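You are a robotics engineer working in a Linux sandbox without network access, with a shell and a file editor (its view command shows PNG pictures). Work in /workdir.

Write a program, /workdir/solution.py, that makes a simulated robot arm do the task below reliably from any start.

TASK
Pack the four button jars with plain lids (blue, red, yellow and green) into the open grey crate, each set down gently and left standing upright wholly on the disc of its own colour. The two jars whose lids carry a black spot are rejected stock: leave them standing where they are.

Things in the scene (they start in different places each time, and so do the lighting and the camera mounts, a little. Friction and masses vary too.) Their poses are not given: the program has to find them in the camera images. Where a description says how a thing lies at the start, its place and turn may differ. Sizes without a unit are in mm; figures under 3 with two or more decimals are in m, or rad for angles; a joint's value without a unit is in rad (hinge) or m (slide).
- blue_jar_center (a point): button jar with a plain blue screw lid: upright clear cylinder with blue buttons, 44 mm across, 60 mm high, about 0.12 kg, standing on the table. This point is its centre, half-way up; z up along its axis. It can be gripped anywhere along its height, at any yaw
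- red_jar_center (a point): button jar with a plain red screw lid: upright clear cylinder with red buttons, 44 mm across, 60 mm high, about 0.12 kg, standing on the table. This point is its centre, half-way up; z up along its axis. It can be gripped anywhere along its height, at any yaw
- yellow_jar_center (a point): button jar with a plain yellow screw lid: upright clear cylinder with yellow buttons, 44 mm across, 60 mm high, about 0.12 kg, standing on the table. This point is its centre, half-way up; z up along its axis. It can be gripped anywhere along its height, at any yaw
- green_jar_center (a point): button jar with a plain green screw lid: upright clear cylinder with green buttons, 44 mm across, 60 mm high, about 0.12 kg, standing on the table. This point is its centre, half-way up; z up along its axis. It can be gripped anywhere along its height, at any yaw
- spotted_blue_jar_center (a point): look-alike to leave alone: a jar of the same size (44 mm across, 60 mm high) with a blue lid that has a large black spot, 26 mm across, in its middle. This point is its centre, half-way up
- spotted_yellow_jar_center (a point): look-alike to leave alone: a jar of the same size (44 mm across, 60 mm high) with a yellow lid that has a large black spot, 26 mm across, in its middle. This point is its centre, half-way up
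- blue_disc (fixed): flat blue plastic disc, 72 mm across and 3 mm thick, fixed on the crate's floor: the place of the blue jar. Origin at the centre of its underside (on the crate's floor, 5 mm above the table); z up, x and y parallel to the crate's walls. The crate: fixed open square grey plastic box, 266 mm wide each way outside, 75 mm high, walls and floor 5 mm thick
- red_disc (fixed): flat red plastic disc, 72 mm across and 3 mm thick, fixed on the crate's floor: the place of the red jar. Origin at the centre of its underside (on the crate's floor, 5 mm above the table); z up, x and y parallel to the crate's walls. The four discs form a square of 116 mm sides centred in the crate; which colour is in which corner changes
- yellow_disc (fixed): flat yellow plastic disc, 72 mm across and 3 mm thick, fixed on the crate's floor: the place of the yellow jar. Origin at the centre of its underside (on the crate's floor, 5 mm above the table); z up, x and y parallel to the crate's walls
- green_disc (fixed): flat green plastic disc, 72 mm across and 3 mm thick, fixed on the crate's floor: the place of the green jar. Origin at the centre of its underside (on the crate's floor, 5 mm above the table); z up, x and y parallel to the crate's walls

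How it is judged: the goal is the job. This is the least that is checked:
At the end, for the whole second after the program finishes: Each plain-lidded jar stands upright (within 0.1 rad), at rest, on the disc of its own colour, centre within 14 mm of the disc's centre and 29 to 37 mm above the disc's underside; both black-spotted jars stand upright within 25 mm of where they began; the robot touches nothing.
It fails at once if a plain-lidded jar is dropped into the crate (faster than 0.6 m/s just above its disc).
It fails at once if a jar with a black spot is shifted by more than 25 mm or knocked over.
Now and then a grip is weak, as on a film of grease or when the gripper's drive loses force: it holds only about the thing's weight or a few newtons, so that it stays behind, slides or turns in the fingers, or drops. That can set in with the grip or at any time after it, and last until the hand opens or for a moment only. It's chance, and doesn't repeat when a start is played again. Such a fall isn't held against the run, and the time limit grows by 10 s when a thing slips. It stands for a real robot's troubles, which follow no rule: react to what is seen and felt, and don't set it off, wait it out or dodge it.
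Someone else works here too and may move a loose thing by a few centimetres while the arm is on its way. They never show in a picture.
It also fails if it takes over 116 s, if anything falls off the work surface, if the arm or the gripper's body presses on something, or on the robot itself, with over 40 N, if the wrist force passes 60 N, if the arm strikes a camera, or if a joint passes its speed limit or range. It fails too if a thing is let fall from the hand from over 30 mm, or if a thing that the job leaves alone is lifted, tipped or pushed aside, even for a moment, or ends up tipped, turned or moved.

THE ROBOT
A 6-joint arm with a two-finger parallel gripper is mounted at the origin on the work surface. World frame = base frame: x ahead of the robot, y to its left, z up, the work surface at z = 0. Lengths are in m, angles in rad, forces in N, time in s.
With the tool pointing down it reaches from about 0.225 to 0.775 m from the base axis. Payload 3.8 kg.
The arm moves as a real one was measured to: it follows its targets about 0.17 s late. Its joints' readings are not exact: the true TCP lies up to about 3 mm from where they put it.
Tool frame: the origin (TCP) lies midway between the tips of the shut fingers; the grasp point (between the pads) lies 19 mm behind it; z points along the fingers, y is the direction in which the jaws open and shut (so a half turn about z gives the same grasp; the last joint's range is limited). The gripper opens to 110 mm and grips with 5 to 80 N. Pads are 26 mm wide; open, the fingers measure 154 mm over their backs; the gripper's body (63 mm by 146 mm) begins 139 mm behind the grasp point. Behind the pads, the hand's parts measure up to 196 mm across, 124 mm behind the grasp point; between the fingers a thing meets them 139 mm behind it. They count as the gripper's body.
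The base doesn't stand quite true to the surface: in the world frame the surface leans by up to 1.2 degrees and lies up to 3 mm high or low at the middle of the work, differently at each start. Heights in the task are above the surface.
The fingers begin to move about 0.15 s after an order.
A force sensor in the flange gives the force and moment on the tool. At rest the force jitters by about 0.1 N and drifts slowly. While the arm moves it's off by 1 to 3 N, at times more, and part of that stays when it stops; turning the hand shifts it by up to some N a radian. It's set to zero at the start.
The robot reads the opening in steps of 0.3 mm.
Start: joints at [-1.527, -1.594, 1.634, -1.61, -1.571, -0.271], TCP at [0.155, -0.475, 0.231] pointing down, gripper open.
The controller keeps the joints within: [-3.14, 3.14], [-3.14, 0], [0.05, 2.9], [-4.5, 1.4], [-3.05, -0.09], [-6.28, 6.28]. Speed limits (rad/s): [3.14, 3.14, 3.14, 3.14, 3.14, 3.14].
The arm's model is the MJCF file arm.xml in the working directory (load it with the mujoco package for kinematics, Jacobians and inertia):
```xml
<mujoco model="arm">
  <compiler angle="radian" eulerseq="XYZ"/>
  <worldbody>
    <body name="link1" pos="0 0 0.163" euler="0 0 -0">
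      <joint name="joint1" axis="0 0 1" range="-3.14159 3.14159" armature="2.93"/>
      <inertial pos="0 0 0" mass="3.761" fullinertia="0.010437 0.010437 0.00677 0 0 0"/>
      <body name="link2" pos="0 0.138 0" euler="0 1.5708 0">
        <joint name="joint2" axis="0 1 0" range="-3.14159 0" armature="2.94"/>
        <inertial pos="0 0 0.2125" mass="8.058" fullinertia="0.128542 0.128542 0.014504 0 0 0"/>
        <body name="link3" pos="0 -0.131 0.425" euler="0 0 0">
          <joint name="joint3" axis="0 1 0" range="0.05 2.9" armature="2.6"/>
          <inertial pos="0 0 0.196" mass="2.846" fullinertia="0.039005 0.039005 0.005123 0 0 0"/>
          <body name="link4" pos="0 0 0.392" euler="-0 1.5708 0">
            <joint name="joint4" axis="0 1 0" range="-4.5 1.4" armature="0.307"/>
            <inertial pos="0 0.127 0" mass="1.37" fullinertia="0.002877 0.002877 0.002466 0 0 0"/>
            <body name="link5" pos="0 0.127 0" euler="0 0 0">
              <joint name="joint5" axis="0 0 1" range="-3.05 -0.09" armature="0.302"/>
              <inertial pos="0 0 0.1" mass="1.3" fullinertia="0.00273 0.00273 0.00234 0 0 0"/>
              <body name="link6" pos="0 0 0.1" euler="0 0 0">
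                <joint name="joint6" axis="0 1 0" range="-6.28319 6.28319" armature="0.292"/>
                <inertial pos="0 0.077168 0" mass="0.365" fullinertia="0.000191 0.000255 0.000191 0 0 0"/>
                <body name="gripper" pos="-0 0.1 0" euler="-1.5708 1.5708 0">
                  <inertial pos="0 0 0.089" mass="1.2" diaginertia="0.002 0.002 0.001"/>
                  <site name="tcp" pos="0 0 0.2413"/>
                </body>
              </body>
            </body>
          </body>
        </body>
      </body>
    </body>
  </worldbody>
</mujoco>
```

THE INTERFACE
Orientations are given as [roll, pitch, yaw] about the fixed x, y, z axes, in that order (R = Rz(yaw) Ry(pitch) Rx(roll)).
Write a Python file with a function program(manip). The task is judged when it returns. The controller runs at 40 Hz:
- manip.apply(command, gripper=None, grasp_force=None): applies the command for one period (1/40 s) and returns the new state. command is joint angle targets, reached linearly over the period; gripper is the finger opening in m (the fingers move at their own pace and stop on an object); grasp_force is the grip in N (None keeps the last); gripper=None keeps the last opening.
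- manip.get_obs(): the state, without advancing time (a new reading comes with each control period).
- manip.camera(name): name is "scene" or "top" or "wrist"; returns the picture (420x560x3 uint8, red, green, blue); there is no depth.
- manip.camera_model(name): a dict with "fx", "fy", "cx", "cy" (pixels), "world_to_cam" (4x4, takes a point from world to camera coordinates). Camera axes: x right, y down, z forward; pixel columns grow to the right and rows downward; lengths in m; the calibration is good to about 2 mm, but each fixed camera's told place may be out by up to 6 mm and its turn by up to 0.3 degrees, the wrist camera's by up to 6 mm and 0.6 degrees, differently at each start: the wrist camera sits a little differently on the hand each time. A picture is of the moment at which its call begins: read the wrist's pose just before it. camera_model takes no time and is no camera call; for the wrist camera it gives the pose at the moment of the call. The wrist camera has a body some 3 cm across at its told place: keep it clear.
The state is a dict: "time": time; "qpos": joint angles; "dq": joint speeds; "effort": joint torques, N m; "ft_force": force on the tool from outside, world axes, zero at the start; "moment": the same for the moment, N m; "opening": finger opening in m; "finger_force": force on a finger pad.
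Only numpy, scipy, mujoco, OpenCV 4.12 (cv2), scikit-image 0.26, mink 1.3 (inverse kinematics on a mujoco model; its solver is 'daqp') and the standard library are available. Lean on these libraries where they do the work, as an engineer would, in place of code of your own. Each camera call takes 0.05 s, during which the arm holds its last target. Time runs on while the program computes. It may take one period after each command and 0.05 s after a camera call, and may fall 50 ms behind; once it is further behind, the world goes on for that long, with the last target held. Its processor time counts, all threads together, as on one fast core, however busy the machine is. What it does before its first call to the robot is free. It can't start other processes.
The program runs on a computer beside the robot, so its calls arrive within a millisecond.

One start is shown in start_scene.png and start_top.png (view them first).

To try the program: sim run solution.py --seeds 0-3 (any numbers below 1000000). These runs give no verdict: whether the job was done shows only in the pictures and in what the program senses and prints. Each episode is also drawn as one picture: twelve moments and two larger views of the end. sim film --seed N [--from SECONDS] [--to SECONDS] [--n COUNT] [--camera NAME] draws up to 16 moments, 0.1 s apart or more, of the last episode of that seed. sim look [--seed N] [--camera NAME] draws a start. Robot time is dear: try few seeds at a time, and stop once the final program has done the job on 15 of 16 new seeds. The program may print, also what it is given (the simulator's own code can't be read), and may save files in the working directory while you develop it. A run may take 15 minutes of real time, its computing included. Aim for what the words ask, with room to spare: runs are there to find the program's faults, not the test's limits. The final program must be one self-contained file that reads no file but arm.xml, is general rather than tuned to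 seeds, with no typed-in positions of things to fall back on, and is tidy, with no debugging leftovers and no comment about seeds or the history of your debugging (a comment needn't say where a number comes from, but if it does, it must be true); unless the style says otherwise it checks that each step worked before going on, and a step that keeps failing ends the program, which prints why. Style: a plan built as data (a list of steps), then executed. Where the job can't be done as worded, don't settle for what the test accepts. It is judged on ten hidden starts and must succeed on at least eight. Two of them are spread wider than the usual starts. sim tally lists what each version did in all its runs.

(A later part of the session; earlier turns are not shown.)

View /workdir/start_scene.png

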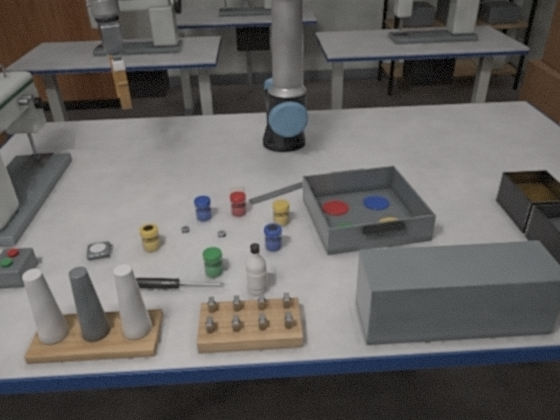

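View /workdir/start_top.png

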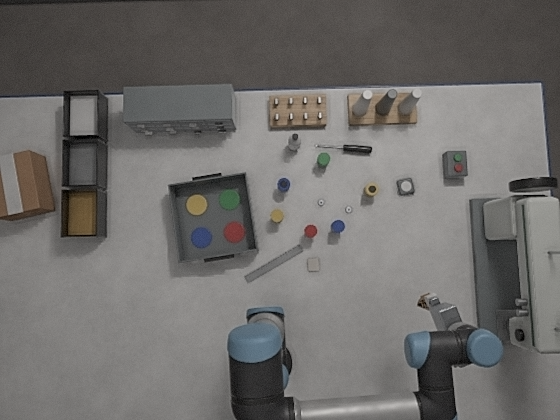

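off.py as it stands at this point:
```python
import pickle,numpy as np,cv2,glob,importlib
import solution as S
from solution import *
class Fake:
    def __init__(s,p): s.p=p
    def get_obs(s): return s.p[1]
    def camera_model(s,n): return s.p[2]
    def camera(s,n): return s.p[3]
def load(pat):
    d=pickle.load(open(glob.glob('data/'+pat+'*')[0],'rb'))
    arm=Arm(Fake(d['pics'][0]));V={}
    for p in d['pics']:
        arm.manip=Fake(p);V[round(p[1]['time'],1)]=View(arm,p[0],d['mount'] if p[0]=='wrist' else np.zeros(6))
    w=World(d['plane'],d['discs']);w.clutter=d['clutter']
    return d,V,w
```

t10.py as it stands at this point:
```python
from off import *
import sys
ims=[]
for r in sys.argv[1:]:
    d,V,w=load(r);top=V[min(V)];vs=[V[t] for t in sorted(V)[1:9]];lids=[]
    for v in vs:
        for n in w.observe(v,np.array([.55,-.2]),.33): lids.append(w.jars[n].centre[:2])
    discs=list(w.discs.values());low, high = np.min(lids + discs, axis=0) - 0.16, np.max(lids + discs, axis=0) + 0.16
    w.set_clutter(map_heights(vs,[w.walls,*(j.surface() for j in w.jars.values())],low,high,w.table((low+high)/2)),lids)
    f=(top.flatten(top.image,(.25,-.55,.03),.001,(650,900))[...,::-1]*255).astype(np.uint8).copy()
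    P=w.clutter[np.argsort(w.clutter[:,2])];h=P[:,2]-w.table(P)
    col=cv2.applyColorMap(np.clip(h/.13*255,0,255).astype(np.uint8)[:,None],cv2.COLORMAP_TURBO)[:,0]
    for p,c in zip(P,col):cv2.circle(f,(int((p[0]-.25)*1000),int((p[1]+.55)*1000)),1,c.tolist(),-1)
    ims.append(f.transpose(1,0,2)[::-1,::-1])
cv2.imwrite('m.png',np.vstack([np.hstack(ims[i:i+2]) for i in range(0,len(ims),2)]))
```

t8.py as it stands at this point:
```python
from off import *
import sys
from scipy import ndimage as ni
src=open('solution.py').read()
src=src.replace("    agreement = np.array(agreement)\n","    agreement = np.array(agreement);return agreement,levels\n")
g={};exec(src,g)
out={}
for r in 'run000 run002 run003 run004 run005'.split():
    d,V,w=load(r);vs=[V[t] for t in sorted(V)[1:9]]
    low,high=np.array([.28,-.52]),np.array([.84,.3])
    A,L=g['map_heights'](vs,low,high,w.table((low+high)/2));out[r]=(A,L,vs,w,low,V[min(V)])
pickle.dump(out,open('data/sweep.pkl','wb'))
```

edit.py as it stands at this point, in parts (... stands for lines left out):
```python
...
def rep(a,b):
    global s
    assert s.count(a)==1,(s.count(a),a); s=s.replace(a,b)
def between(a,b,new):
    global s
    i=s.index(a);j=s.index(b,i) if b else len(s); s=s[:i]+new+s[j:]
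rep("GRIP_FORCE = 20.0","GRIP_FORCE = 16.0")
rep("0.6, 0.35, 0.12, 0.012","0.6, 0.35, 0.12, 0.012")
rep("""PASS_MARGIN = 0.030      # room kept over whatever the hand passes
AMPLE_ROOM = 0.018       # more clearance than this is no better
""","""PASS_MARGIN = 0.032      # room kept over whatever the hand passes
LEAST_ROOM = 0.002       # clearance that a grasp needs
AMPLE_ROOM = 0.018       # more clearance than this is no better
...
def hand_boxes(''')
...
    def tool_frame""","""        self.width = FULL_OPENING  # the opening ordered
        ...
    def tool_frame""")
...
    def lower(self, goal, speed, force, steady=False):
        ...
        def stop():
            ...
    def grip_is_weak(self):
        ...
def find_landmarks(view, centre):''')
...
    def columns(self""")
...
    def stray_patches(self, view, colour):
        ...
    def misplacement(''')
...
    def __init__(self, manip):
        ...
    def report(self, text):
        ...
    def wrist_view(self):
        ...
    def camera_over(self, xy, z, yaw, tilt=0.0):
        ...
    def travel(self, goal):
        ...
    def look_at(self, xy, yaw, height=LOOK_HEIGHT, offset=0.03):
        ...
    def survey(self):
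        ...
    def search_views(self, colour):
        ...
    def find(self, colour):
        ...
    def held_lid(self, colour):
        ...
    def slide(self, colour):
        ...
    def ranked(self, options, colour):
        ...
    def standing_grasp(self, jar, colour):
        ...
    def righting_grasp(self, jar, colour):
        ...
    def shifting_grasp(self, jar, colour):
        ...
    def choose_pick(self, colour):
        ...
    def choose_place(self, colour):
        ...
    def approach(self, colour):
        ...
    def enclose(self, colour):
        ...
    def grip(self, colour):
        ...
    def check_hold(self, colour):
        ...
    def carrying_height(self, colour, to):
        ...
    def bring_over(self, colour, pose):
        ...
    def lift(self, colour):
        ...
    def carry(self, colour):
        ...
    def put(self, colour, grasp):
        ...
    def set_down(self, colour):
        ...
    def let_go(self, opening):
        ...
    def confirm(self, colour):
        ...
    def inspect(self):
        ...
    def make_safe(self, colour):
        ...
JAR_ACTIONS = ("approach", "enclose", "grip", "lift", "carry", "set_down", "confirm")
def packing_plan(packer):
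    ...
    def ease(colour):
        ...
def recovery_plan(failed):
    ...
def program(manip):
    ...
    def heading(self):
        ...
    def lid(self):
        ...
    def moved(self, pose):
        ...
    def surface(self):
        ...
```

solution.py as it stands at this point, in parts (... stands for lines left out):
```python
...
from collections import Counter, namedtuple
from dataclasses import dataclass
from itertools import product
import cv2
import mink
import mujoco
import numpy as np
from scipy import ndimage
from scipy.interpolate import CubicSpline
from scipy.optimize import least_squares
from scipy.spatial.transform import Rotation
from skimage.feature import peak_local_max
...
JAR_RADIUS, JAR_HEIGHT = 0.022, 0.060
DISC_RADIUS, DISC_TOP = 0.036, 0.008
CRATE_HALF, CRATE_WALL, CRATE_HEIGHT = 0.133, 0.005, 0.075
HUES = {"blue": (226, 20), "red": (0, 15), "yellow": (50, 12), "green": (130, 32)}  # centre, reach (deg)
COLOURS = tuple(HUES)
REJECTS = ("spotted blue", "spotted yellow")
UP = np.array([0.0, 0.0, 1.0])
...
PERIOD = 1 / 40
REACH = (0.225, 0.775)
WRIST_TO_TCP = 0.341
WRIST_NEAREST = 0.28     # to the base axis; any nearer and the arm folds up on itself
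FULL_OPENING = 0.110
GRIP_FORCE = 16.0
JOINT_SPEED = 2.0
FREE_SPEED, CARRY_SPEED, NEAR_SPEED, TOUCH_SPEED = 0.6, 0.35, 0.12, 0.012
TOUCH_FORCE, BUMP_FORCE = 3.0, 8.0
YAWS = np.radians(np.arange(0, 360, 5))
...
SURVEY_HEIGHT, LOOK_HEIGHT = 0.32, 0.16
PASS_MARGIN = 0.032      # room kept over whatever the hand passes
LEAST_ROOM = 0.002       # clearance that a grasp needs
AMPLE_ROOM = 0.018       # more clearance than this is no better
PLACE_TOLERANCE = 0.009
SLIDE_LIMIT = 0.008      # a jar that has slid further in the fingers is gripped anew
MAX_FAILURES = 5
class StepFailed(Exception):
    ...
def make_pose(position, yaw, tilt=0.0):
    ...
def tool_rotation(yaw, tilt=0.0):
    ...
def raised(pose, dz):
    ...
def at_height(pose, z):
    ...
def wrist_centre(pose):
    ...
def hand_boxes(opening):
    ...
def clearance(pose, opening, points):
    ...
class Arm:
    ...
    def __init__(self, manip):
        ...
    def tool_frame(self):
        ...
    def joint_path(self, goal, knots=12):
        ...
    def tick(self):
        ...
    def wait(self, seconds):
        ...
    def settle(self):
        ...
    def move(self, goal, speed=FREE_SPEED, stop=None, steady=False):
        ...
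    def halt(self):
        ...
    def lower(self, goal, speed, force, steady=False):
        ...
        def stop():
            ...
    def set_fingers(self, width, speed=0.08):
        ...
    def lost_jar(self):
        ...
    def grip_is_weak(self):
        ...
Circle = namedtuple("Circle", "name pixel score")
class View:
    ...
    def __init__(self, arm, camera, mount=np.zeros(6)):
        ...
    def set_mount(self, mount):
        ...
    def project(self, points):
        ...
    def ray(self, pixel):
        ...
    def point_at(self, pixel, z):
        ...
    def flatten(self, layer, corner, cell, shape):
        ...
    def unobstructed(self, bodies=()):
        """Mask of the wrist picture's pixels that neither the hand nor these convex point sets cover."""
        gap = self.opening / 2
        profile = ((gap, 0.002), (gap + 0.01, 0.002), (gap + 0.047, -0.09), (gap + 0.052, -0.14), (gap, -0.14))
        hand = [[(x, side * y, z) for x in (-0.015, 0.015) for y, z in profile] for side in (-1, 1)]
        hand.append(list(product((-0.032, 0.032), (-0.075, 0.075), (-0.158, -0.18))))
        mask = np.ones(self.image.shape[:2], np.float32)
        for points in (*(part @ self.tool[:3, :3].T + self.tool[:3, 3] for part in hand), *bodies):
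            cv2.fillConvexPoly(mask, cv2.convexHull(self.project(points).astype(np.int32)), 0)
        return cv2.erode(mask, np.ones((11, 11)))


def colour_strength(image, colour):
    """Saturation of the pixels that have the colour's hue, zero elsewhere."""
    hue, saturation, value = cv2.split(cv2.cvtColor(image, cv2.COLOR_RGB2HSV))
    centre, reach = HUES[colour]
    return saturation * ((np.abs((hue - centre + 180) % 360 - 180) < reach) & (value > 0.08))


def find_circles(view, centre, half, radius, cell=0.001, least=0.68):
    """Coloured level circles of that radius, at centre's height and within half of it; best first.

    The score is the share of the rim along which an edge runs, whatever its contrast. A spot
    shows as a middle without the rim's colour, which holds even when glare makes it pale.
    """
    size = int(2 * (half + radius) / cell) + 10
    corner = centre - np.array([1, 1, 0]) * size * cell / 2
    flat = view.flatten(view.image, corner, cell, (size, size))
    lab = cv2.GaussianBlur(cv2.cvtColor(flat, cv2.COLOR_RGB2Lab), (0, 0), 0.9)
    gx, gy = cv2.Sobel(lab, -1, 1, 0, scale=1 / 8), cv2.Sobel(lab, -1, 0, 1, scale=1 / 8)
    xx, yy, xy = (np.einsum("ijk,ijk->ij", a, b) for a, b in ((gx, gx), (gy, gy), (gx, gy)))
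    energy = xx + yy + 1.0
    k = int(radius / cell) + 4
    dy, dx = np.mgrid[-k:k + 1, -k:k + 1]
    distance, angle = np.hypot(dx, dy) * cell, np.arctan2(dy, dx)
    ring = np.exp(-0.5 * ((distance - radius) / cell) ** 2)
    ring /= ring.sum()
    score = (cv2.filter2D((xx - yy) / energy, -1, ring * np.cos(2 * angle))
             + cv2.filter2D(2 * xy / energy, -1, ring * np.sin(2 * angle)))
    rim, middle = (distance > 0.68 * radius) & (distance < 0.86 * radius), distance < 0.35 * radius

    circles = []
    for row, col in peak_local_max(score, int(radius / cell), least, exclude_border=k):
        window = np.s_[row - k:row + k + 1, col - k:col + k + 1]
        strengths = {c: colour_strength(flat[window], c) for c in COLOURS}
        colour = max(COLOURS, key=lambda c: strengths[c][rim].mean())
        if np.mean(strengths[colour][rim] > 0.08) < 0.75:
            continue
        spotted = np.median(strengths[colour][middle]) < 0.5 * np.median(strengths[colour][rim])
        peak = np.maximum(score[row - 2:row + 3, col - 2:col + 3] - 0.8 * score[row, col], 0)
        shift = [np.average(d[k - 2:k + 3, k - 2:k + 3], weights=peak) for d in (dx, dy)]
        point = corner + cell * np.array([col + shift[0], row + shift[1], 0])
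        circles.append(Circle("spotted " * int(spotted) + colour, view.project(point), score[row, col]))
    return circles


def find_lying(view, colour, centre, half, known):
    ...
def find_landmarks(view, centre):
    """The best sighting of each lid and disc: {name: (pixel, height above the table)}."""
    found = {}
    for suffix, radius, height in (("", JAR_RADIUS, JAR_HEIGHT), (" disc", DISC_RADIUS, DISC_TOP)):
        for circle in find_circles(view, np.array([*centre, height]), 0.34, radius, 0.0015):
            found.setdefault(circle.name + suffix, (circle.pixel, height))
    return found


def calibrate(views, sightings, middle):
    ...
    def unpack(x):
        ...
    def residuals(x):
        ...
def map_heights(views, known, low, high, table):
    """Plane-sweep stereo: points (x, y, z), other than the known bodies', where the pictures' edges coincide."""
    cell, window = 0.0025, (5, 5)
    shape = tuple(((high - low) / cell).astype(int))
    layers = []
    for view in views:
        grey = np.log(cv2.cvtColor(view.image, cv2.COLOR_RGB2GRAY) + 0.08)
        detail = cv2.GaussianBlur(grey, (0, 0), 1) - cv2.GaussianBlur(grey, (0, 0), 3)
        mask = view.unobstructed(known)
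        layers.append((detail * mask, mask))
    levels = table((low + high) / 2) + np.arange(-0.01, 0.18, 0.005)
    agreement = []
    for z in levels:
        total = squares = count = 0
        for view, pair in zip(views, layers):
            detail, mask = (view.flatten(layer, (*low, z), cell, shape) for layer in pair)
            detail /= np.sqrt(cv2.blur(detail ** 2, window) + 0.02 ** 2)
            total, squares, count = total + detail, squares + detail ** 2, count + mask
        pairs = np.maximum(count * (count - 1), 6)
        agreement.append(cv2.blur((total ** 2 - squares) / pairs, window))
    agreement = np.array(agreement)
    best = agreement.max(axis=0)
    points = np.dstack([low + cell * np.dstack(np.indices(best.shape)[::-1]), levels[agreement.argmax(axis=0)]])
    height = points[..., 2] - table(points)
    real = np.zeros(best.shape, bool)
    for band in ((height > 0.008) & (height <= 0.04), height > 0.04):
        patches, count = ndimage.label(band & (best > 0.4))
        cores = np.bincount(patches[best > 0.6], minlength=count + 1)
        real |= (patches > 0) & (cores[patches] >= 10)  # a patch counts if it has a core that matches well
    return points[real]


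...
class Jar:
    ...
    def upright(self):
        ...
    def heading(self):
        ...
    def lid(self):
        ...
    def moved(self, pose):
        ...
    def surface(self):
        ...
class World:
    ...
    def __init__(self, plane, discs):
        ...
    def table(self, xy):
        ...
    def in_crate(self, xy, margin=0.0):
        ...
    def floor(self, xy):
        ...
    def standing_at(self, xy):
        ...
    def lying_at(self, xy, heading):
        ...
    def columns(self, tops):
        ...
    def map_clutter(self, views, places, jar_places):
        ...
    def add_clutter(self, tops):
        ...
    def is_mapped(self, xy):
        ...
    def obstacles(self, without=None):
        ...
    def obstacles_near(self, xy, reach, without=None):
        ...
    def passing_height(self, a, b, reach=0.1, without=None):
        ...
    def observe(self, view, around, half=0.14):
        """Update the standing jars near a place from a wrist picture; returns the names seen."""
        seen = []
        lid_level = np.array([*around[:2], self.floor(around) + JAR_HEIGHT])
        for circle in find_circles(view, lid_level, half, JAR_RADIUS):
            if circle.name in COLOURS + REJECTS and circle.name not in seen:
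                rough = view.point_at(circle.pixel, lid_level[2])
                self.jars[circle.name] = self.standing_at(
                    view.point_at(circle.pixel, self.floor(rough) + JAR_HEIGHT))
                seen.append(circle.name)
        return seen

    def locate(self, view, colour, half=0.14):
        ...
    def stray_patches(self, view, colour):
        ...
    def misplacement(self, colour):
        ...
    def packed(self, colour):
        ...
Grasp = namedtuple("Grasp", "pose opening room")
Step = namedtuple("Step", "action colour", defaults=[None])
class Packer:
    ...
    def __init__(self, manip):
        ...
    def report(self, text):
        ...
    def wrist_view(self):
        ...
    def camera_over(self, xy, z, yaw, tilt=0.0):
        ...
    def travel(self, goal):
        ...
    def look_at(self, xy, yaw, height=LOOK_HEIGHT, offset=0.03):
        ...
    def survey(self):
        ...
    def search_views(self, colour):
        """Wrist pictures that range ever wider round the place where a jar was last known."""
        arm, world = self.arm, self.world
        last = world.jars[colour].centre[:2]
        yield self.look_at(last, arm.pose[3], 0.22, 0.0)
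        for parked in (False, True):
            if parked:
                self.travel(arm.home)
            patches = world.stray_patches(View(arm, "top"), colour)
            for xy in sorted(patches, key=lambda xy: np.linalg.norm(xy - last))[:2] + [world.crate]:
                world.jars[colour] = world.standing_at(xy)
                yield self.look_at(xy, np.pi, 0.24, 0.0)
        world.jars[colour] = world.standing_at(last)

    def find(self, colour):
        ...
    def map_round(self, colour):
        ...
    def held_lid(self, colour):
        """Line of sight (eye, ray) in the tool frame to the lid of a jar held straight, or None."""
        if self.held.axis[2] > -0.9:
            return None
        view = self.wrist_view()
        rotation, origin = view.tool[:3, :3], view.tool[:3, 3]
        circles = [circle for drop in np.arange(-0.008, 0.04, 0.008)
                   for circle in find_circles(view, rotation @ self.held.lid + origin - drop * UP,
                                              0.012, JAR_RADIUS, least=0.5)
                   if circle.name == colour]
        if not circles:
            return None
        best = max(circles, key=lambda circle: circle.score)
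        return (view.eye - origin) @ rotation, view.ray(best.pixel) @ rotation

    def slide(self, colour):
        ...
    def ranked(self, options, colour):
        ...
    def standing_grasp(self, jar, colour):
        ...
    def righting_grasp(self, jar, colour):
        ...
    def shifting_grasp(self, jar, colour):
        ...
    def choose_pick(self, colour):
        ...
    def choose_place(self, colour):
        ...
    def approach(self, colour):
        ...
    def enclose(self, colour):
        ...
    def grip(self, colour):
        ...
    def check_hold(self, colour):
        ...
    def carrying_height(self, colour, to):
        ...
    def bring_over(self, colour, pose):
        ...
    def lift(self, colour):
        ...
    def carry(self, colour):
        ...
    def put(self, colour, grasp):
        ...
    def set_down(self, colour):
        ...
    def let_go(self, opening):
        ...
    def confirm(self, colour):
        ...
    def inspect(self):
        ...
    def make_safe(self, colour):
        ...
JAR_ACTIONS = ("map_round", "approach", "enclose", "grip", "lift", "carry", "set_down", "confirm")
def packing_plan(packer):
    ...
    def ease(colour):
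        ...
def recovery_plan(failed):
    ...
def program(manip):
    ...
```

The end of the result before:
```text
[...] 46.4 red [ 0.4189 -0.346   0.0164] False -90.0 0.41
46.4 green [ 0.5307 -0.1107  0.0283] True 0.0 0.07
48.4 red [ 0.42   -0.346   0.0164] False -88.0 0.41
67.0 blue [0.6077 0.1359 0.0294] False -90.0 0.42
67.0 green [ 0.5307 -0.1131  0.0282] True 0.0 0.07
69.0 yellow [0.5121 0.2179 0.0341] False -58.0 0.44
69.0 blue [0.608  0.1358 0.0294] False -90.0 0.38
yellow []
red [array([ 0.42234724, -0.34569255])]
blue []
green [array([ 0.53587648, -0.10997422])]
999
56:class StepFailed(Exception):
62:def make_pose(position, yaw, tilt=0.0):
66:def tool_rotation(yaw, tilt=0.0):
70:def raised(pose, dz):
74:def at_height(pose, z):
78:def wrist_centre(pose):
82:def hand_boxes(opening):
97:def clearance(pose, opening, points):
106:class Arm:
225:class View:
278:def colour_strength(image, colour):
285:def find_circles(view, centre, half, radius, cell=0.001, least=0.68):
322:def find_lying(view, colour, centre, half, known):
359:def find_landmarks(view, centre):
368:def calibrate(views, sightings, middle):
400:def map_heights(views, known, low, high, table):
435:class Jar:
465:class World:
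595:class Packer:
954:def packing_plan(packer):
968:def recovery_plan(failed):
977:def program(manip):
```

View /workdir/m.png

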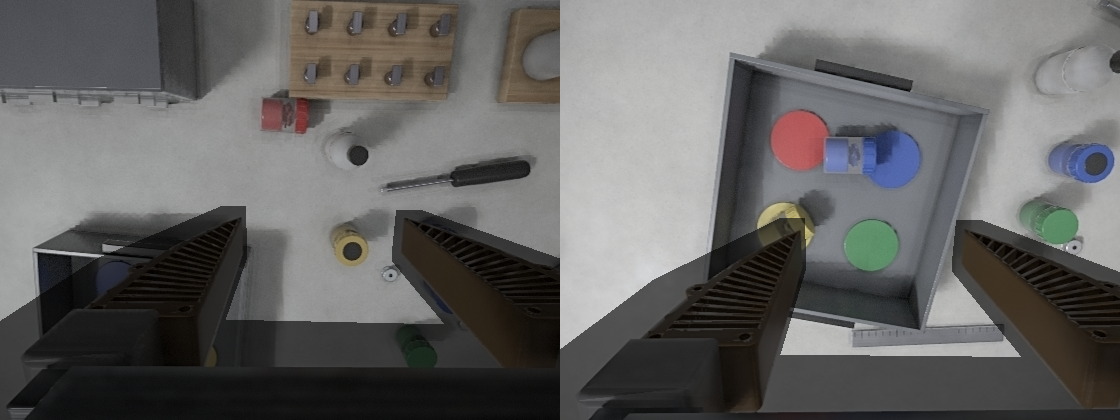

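```bash
cd /workdir; sed -i 's/product((-0.032, 0.032), (-0.075, 0.075), (-0.158, -0.18))/product((-0.027, 0.027), (-0.075, 0.075), (-0.158, -0.18))/' solution.py
cat solution.py lay.py h2.py wrap.py > dev.py; cat solution.py h3.py wrap.py > dev2.py; sim run dev.py --seeds 0 & sim run dev2.py --seeds 5 > o2.txt; wait; cat o2.txt
```

```text
seed 0: stopped at 116.01 s: out of time (116.01 s, 3.88 s of it while the program computed)
  peaks (forces smoothed over 0.04 s; joint_speed as a share of its limit): {'wrist_N': 11.48, 'joint_speed': 0.6}
  printed:
    lay red Grasp(pose=array([ 0.43839254, -0.22077469,  0.02012566,  4.71238898, -0.78539816]), opening=0.066, room=np.float64(0.025418290037163973))
    0.04186
    room 0.026886827456716368
    False [0.         0.         0.00702895 0.         0.        ]
    TRUE red Jar(centre=array([ 0.42      , -0.34      ,  0.01593453]), axis=array([ 0.93969262,  0.34202014, -0.        ]))
    lay blue Grasp(pose=array([ 0.56080717, -0.22584542,  0.02003656,  3.66519143, -0.78539816]), opening=0.066, room=np.float64(0.01728008761258652))
    0.04186
    room 0.019261426382120996
    False [0.        0.        0.0007591 0.        0.       ]
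    TRUE blue Jar(centre=array([0.55593916, 0.15041223, 0.02888927]), axis=array([ 0.34202014, -0.93969262, -0.        ]))
      41.8 s  red: found on its side at [ 0.42  -0.341]
      44.1 s  blue: found on its side at [0.559 0.146]
      47.9 s  blue: gripping with 17 mm of room
      58.0 s  blue: touched down at +2.2 mm
      59.5 s  blue: standing 2.7 mm from the disc's centre
      66.6 s  red: gripping with 47 mm of room
      78.7 s  red: touched down at -1.4 mm
      80.2 s  red: standing 5.4 mm from the disc's centre
      85.0 s  yellow: gripping with 23 mm of room
      94.8 s  yellow: touched down at -2.6 mm
      96.3 s  yellow: standing 1.8 mm from the disc's centre
     100.0 s  green: gripping with 22 mm of room
     108.0 s  green: touched down at -1.3 mm
     109.5 s  green: standing 1.4 mm from the disc's centre
seed 0 drawn, picture: /workdir/pics/film_12_0.png
1 run
seed 5: ran (95.76 s, 8.91 s of it while the program computed)
  peaks (forces smoothed over 0.04 s; joint_speed as a share of its limit): {'wrist_N': 9.33, 'joint_speed': 0.59}
  printed:
      16.0 s  red: gripping with 21 mm of room
      20.7 s  carry red failed: the jar slipped out of the fingers
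      25.0 s  red: found on its side at [ 0.797 -0.007]
      29.3 s  approach red failed: no room for the fingers
      30.5 s  red: found on its side at [ 0.797 -0.008]
      34.5 s  green: gripping with 18 mm of room
      38.8 s  carry green failed: the jar slipped out of the fingers
      40.6 s  green: found on its side at [ 0.486 -0.15 ]
      44.8 s  blue: gripping with 17 mm of room
      54.1 s  blue: touched down at -2.8 mm
      55.7 s  blue: standing 1.1 mm from the disc's centre
      59.6 s  yellow: gripping with 13 mm of room
      64.4 s  carry yellow failed: the jar slipped out of the fingers
      66.3 s  yellow: found on its side at [ 0.404 -0.002]
      69.9 s  green: gripping with 6 mm of room
      81.3 s  green: touched down at +5.9 mm
      82.8 s  green: standing 0.9 mm from the disc's centre
      86.0 s  approach red failed: no room for the fingers
      87.2 s  red: found on its side at [ 0.798 -0.007]
      88.7 s  approach red failed: no room for the fingers
      89.8 s  red: found on its side at [ 0.798 -0.007]
      91.2 s  approach red failed: no room for the fingers
      92.4 s  red: found on its side at [ 0.798 -0.007]
      94.0 s  approach red failed: no room for the fingers
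      94.0 s  giving up: approach red has failed 5 times
    data/run008_8406.pkl [ 1.5 -4.8  2.8  0.5  0.3 20. ] [-0.0036  0.0226 -0.0019]
seed 5 drawn, picture: /workdir/pics/film_13_5.png
1 run
```

```bash
cd /workdir; sim film --seed 0 --from 109.5 --to 116 --n 12 --camera wrist; cat > t12.py <<'E'
from off import *
d,V,w=load('run008');print(sorted(V))
top=V[min(V)]
ims=[]
for t in (66.3,87.2):
    v=V[min(V,key=lambda x:abs(x-t))];im=cv2.resize((v.image[...,::-1]*255).astype(np.uint8),None,fx=1.6,fy=1.6)
    P=w.clutter[np.argsort(w.clutter[:,2])];h=P[:,2]-w.table(P)
    col=cv2.applyColorMap(np.clip(h/.13*255,0,255).astype(np.uint8)[:,None],cv2.COLORMAP_TURBO)[:,0]
    for u,c in zip(v.project(P),col):cv2.circle(im,tuple((u*1.6).astype(int).tolist()),1,c.tolist(),-1)
    ims.append(im)
cv2.imwrite('m.png',np.hstack(ims))
E
python t12.py
```

View /workdir/m.png

View /workdir/pics/film_12_0.png

```text
picture: /workdir/pics/part_1_0.png
[0.1, 1.8, 2.8, 3.7, 6.1, 7.5, 8.5, 10.3, 11.6, 14.5, 16.0, 18.2, 19.3, 21.5, 22.5, 22.8, 25.0, 25.6, 26.5, 27.3, 28.2, 29.3, 29.6, 30.5, 32.9, 34.5, 36.7, 37.7, 39.6, 40.6, 43.3, 44.8, 47.0, 48.1, 50.9, 51.7, 54.1, 55.7, 58.0, 59.6, 61.8, 62.8, 65.2, 66.3, 67.8, 82.8, 86.0, 86.4, 87.2, 88.7, 89.0, 89.8, 91.2, 91.6, 92.4, 94.0]
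```

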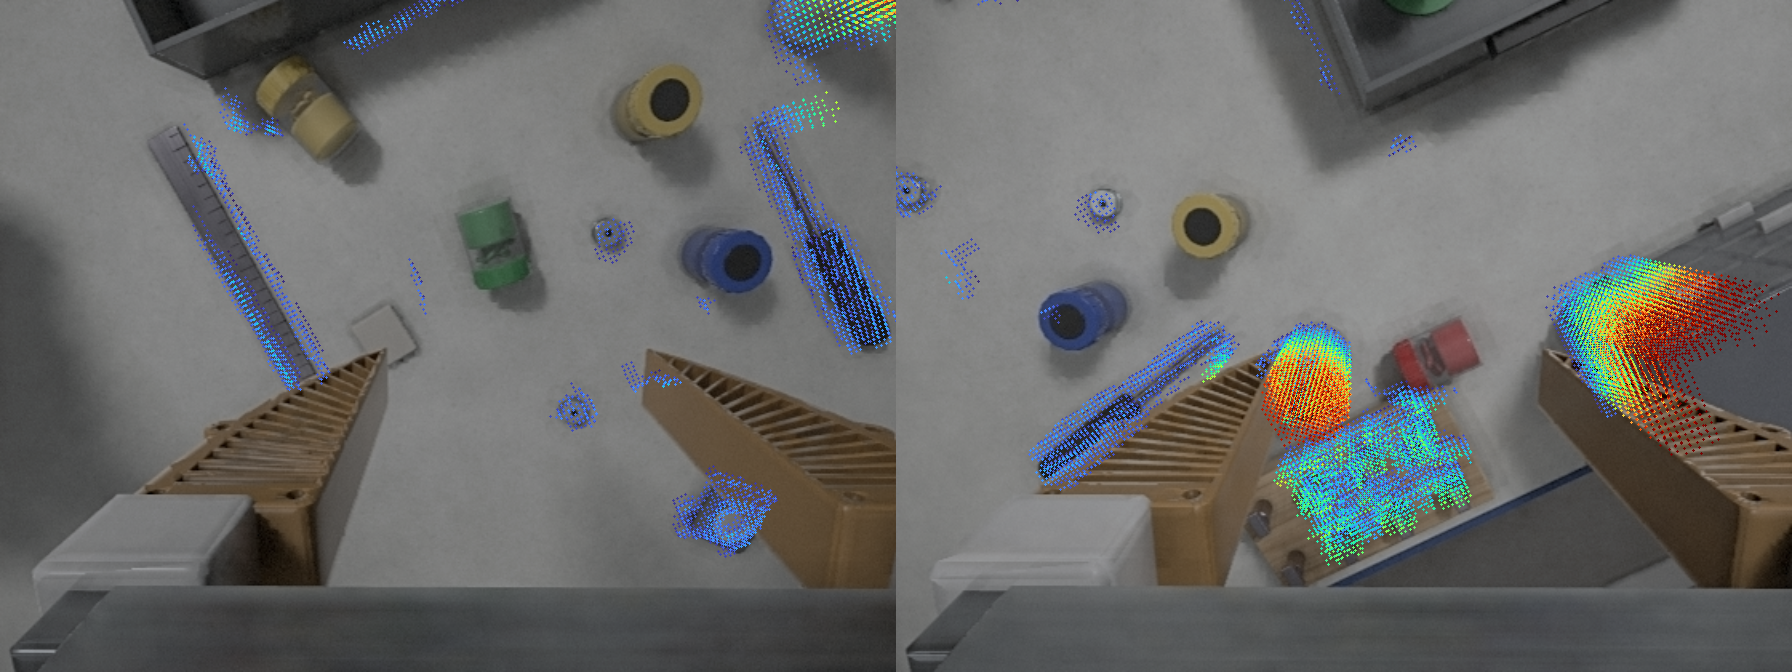

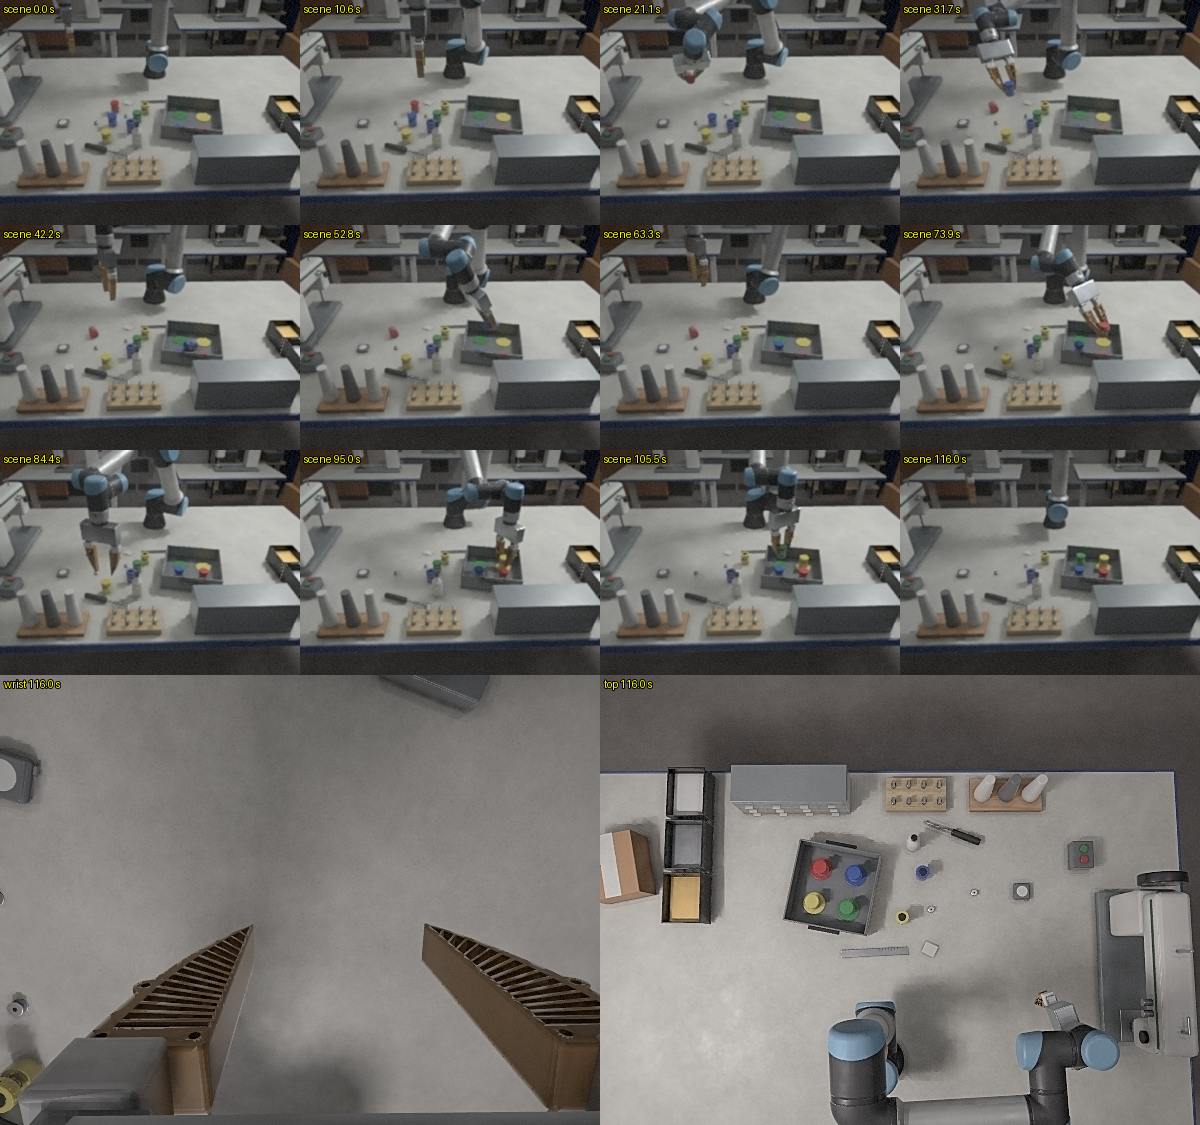

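```bash
cd /workdir; cat > t13.py <<'E'
from off import *
import sys
src=open('solution.py').read()
for eps in (1.0,.3,.12):
  g={};exec(src.replace("xx + yy + 1.0","xx + yy + %f"%eps),g);print('eps',eps)
  for r in 'run000 run002 run003 run004 run005'.split():
    d,V,w=load(r);T=sorted(V);s=r
    for t in (T[-1],T[-2],T[8]):
      s+='  |'
      for c in COLOURS:
        cs=g['find_circles'](V[t],w.standing_at(w.discs[c]).lid,.03,JAR_RADIUS,least=.25)
        s+=' %s%.2f'%(c[0],cs[0].score) if cs else ' %s ---'%c[0]
    print(s)
E
python t13.py
```

View /workdir/pics/part_1_0.png

```text
eps 1.0
run000  | b0.70 r0.83 y0.77 g0.83  | b0.78 r0.55 y0.77 g0.84  | b0.36 r0.37 y0.37 g0.36
run002  | b0.81 r0.81 y0.87 g0.76  | b0.84 r0.87 y0.57 g0.79  | b0.44 r0.37 y0.46 g0.35
run003  | b0.81 r0.73 y0.79 g0.83  | b0.89 r0.53 y0.81 g0.76  | b0.39 r0.36 y0.42 g0.35
run004  | b0.79 r0.73 y0.69 g0.86  | b0.72 r0.85 y --- g0.91  | b0.35 r0.37 y0.36 g0.36
run005  | b0.79 r0.76 y0.74 g0.70  | b0.72 r0.79 y0.76 g0.75  | b0.34 r0.37 y0.40 g0.40
eps 0.3
run000  | b0.76 r0.87 y0.82 g0.88  | b0.81 r0.60 y0.81 g0.88  | b0.40 r0.41 y0.41 g0.43
run002  | b0.85 r0.86 y0.89 g0.83  | b0.87 r0.89 y0.60 g0.84  | b0.49 r0.41 y0.50 g0.40
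run003  | b0.85 r0.80 y0.82 g0.88  | b0.91 r0.60 y0.83 g0.82  | b0.45 r0.40 y0.47 g0.41
run004  | b0.84 r0.79 y0.76 g0.90  | b0.76 r0.87 y --- g0.93  | b0.39 r0.41 y0.39 g0.40
run005  | b0.84 r0.82 y0.81 g0.77  | b0.76 r0.83 y0.83 g0.81  | b0.40 r0.41 y0.48 g0.48
eps 0.12
run000  | b0.79 r0.89 y0.84 g0.90  | b0.82 r0.63 y0.83 g0.89  | b0.43 r0.44 y0.44 g0.47
run002  | b0.87 r0.87 y0.90 g0.86  | b0.88 r0.90 y0.62 g0.86  | b0.52 r0.44 y0.52 g0.43
run003  | b0.87 r0.83 y0.84 g0.90  | b0.92 r0.65 y0.84 g0.83  | b0.49 r0.43 y0.50 g0.45
run004  | b0.87 r0.81 y0.79 g0.91  | b0.77 r0.88 y --- g0.94  | b0.40 r0.43 y0.41 g0.43
run005  | b0.86 r0.84 y0.83 g0.79  | b0.78 r0.84 y0.85 g0.83  | b0.43 r0.44 y0.53 g0.53
```

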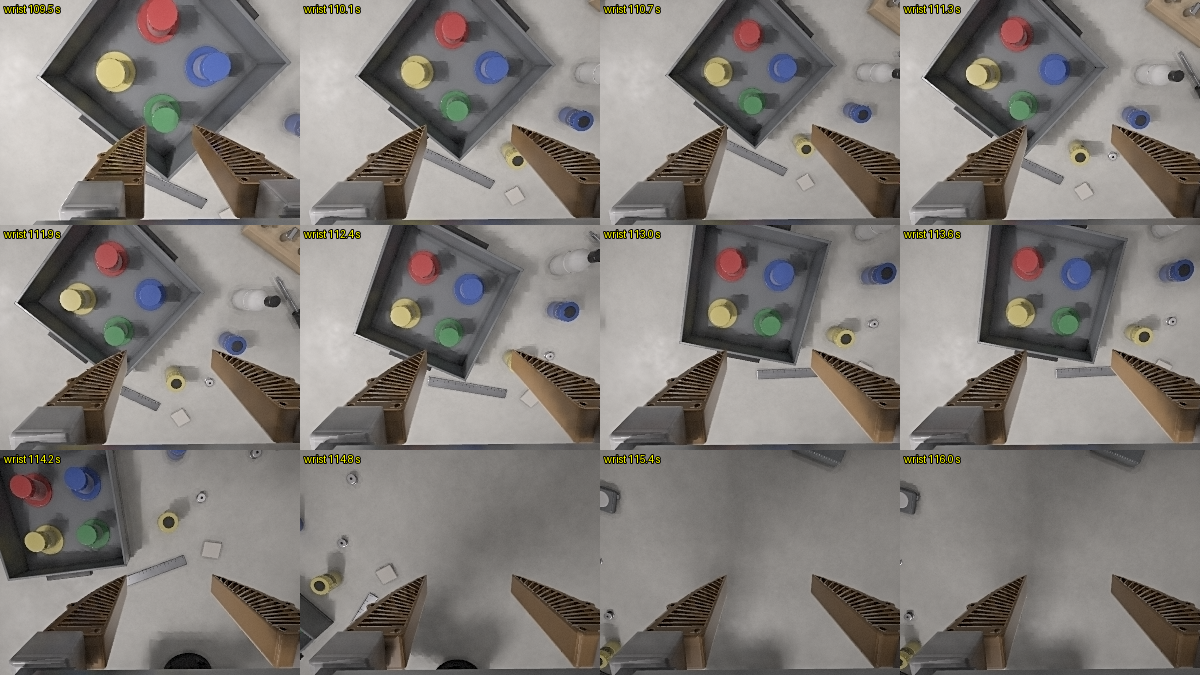

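```bash
cd /workdir; cat > edit6.py <<'E'
exec(open('edit.py').read().split("rep(\"GRIP_FORCE")[0])
rep("xx + yy + 1.0","xx + yy + 0.25")
rep("least=0.68","least=0.72")
rep("least=0.5)","least=0.55)")
rep('''    real = np.zeros(best.shape, bool)
''','''    flat = np.where(levels[:, None, None] < table(points) + 0.004, agreement, 0).max(axis=0)
    best[best < flat + 0.15] = 0  # matches about as well at table level: a shadow
    real = np.zeros(best.shape, bool)
''')
between("        for circle in find_circles(view, lid_level","        return seen",'''        for circle in find_circles(view, lid_level, half, JAR_RADIUS, least=0.6):
            rough = view.point_at(circle.pixel, lid_level[2])
            jar = self.standing_at(view.point_at(circle.pixel, self.floor(rough) + JAR_HEIGHT))
            # Against a disc of its own colour a lid shows only a faint rim.
            plain_to_see = circle.score > 0.72 or self.in_crate(jar.centre)
            on_reject = any(name != circle.name and np.linalg.norm(self.jars[name].centre - jar.centre) < 0.03
                            for name in REJECTS)
            if circle.name in self.jars and circle.name not in seen and plain_to_see and not on_reject:
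                self.jars[circle.name] = jar
                seen.append(circle.name)
''')
rep('''        yield self.look_at(last, arm.pose[3], 0.22, 0.0)
''','''        yield self.look_at(last, arm.pose[3], 0.22, 0.0)
        if world.in_crate(last):  # a jar on its disc stands out better from the side
            yield self.look_at(last, arm.pose[3], 0.14, 0.07)
''')
open('solution.py','w').write(s)
E
python edit6.py; cat > t14.py <<'E'
from off import *
for r in 'run001 run002 run004 run007 run008'.split():
    d,V,w=load(r)
    for t,v in V.items():
        if v.eye[2]>1 or v.opening<.05: continue
        p=w.standing_at(v.eye).lid
        for c in find_circles(v,p,.25,JAR_RADIUS,least=.56):
            if c.score<.74: q=v.point_at(c.pixel,p[2]);print(r,t,c.name,q[:2].round(3),round(c.score,2),'crate %.3f'%np.linalg.norm(q[:2]-w.discs[c.name.split()[-1]]) if w.in_crate(q) else '')
E
python t14.py
cat > t10.py <<'E'
from off import *
import sys
ims=[]
for r in sys.argv[1:]:
    d,V,w=load(r);top=V[min(V)];vs=[V[t] for t in sorted(V)[1:9]];lids=[];w.clutter=np.empty((0,3))
    for v in vs:
        for n,(px,h) in find_landmarks(v,(.55,-.2)).items():
            if h>.05: w.jars[n]=w.standing_at(v.point_at(px,w.table(np.array([.55,-.2]))+h));lids.append(w.jars[n].centre[:2])
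    w.map_clutter(vs,lids+list(w.discs.values()),lids)
    f=(top.flatten(top.image,(.25,-.55,.03),.001,(650,900))[...,::-1]*255).astype(np.uint8).copy()
    P=w.clutter[np.argsort(w.clutter[:,2])];h=P[:,2]-w.table(P)
    col=cv2.applyColorMap(np.clip(h/.13*255,0,255).astype(np.uint8)[:,None],cv2.COLORMAP_TURBO)[:,0]
    for p,c in zip(P,col):cv2.circle(f,(int((p[0]-.25)*1000),int((p[1]+.55)*1000)),1,c.tolist(),-1)
    ims.append(f.transpose(1,0,2)[::-1,::-1])
cv2.imwrite('m.png',np.vstack([np.hstack(ims[i:i+2]) for i in range(0,len(ims),2)]))
E
python t10.py run002 run008 run004 run005
```

View /workdir/m.png

```text
run001 4.0 red [0.608 0.166] 0.56 crate 0.034
run001 7.0 green [ 0.53  -0.112] 0.62 
run001 28.1 yellow [0.508 0.229] 0.59 crate 0.011
run001 30.1 yellow [0.518 0.227] 0.57 crate 0.012
run001 46.4 red [ 0.426 -0.337] 0.63 
run001 48.4 red [ 0.421 -0.338] 0.59 
run001 67.0 blue [0.614 0.143] 0.56 crate 0.062
run001 69.0 yellow [0.514 0.217] 0.57 crate 0.004
run002 14.3 spotted blue [ 0.513 -0.113] 0.65 
run002 40.8 spotted blue [ 0.515 -0.105] 0.6 
run002 67.3 yellow [0.609 0.152] 0.6 crate 0.013
run007 7.5 green [ 0.459 -0.221] 0.73 
run007 16.0 blue [ 0.548 -0.252] 0.58 
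run007 21.5 green [ 0.459 -0.219] 0.63 
run007 30.0 red [ 0.798 -0.007] 0.59 
run007 33.0 red [ 0.794 -0.005] 0.59 
run007 37.9 red [ 0.798 -0.   ] 0.6 
run007 38.9 green [ 0.46  -0.218] 0.66 
run007 38.9 red [ 0.791 -0.007] 0.61 
run007 40.8 red [ 0.794 -0.005] 0.59 
run007 45.6 red [ 0.798 -0.   ] 0.6 
run007 46.6 green [ 0.46  -0.218] 0.66 
run007 46.6 red [ 0.791 -0.007] 0.62 
run007 48.5 red [ 0.794 -0.005] 0.59 
run007 53.4 red [ 0.798 -0.   ] 0.6 
run007 54.3 green [ 0.46  -0.218] 0.65 
run007 54.3 red [ 0.791 -0.007] 0.62 
run007 56.0 red [ 0.794 -0.005] 0.59 
run007 60.9 red [0.798 0.   ] 0.61 
run007 61.8 green [ 0.46  -0.218] 0.66 
run007 61.8 red [ 0.791 -0.007] 0.62 
run007 63.6 red [ 0.793 -0.006] 0.58 
run008 7.5 green [ 0.459 -0.221] 0.73 
run008 16.0 blue [ 0.548 -0.252] 0.58 
run008 21.5 green [ 0.459 -0.219] 0.64 
run008 25.0 red [0.797 0.   ] 0.62 
run008 25.6 red [0.797 0.   ] 0.62 
run008 27.3 red [0.798 0.   ] 0.61 
run008 28.2 red [ 0.795 -0.004] 0.6 
run008 29.3 red [ 0.8 -0. ] 0.59 
run008 29.6 red [0.8 0. ] 0.61 
run008 30.5 red [ 0.798 -0.   ] 0.59 
run008 43.3 green [ 0.494 -0.144] 0.56 
run008 55.7 yellow [0.459 0.154] 0.56 crate 0.049
run008 58.0 spotted blue [ 0.636 -0.23 ] 0.68 
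run008 86.0 red [0.786 0.001] 0.57 
run008 86.4 red [0.786 0.001] 0.57 
run008 87.2 red [0.785 0.001] 0.6 
run008 88.7 red [0.788 0.001] 0.58 
run008 89.0 red [0.786 0.001] 0.57 
run008 89.8 red [0.785 0.   ] 0.6 
run008 91.2 red [0.788 0.001] 0.58 
run008 91.6 red [0.786 0.001] 0.57 
run008 92.4 red [0.784 0.   ] 0.61 
run008 94.0 red [0.786 0.001] 0.58
```

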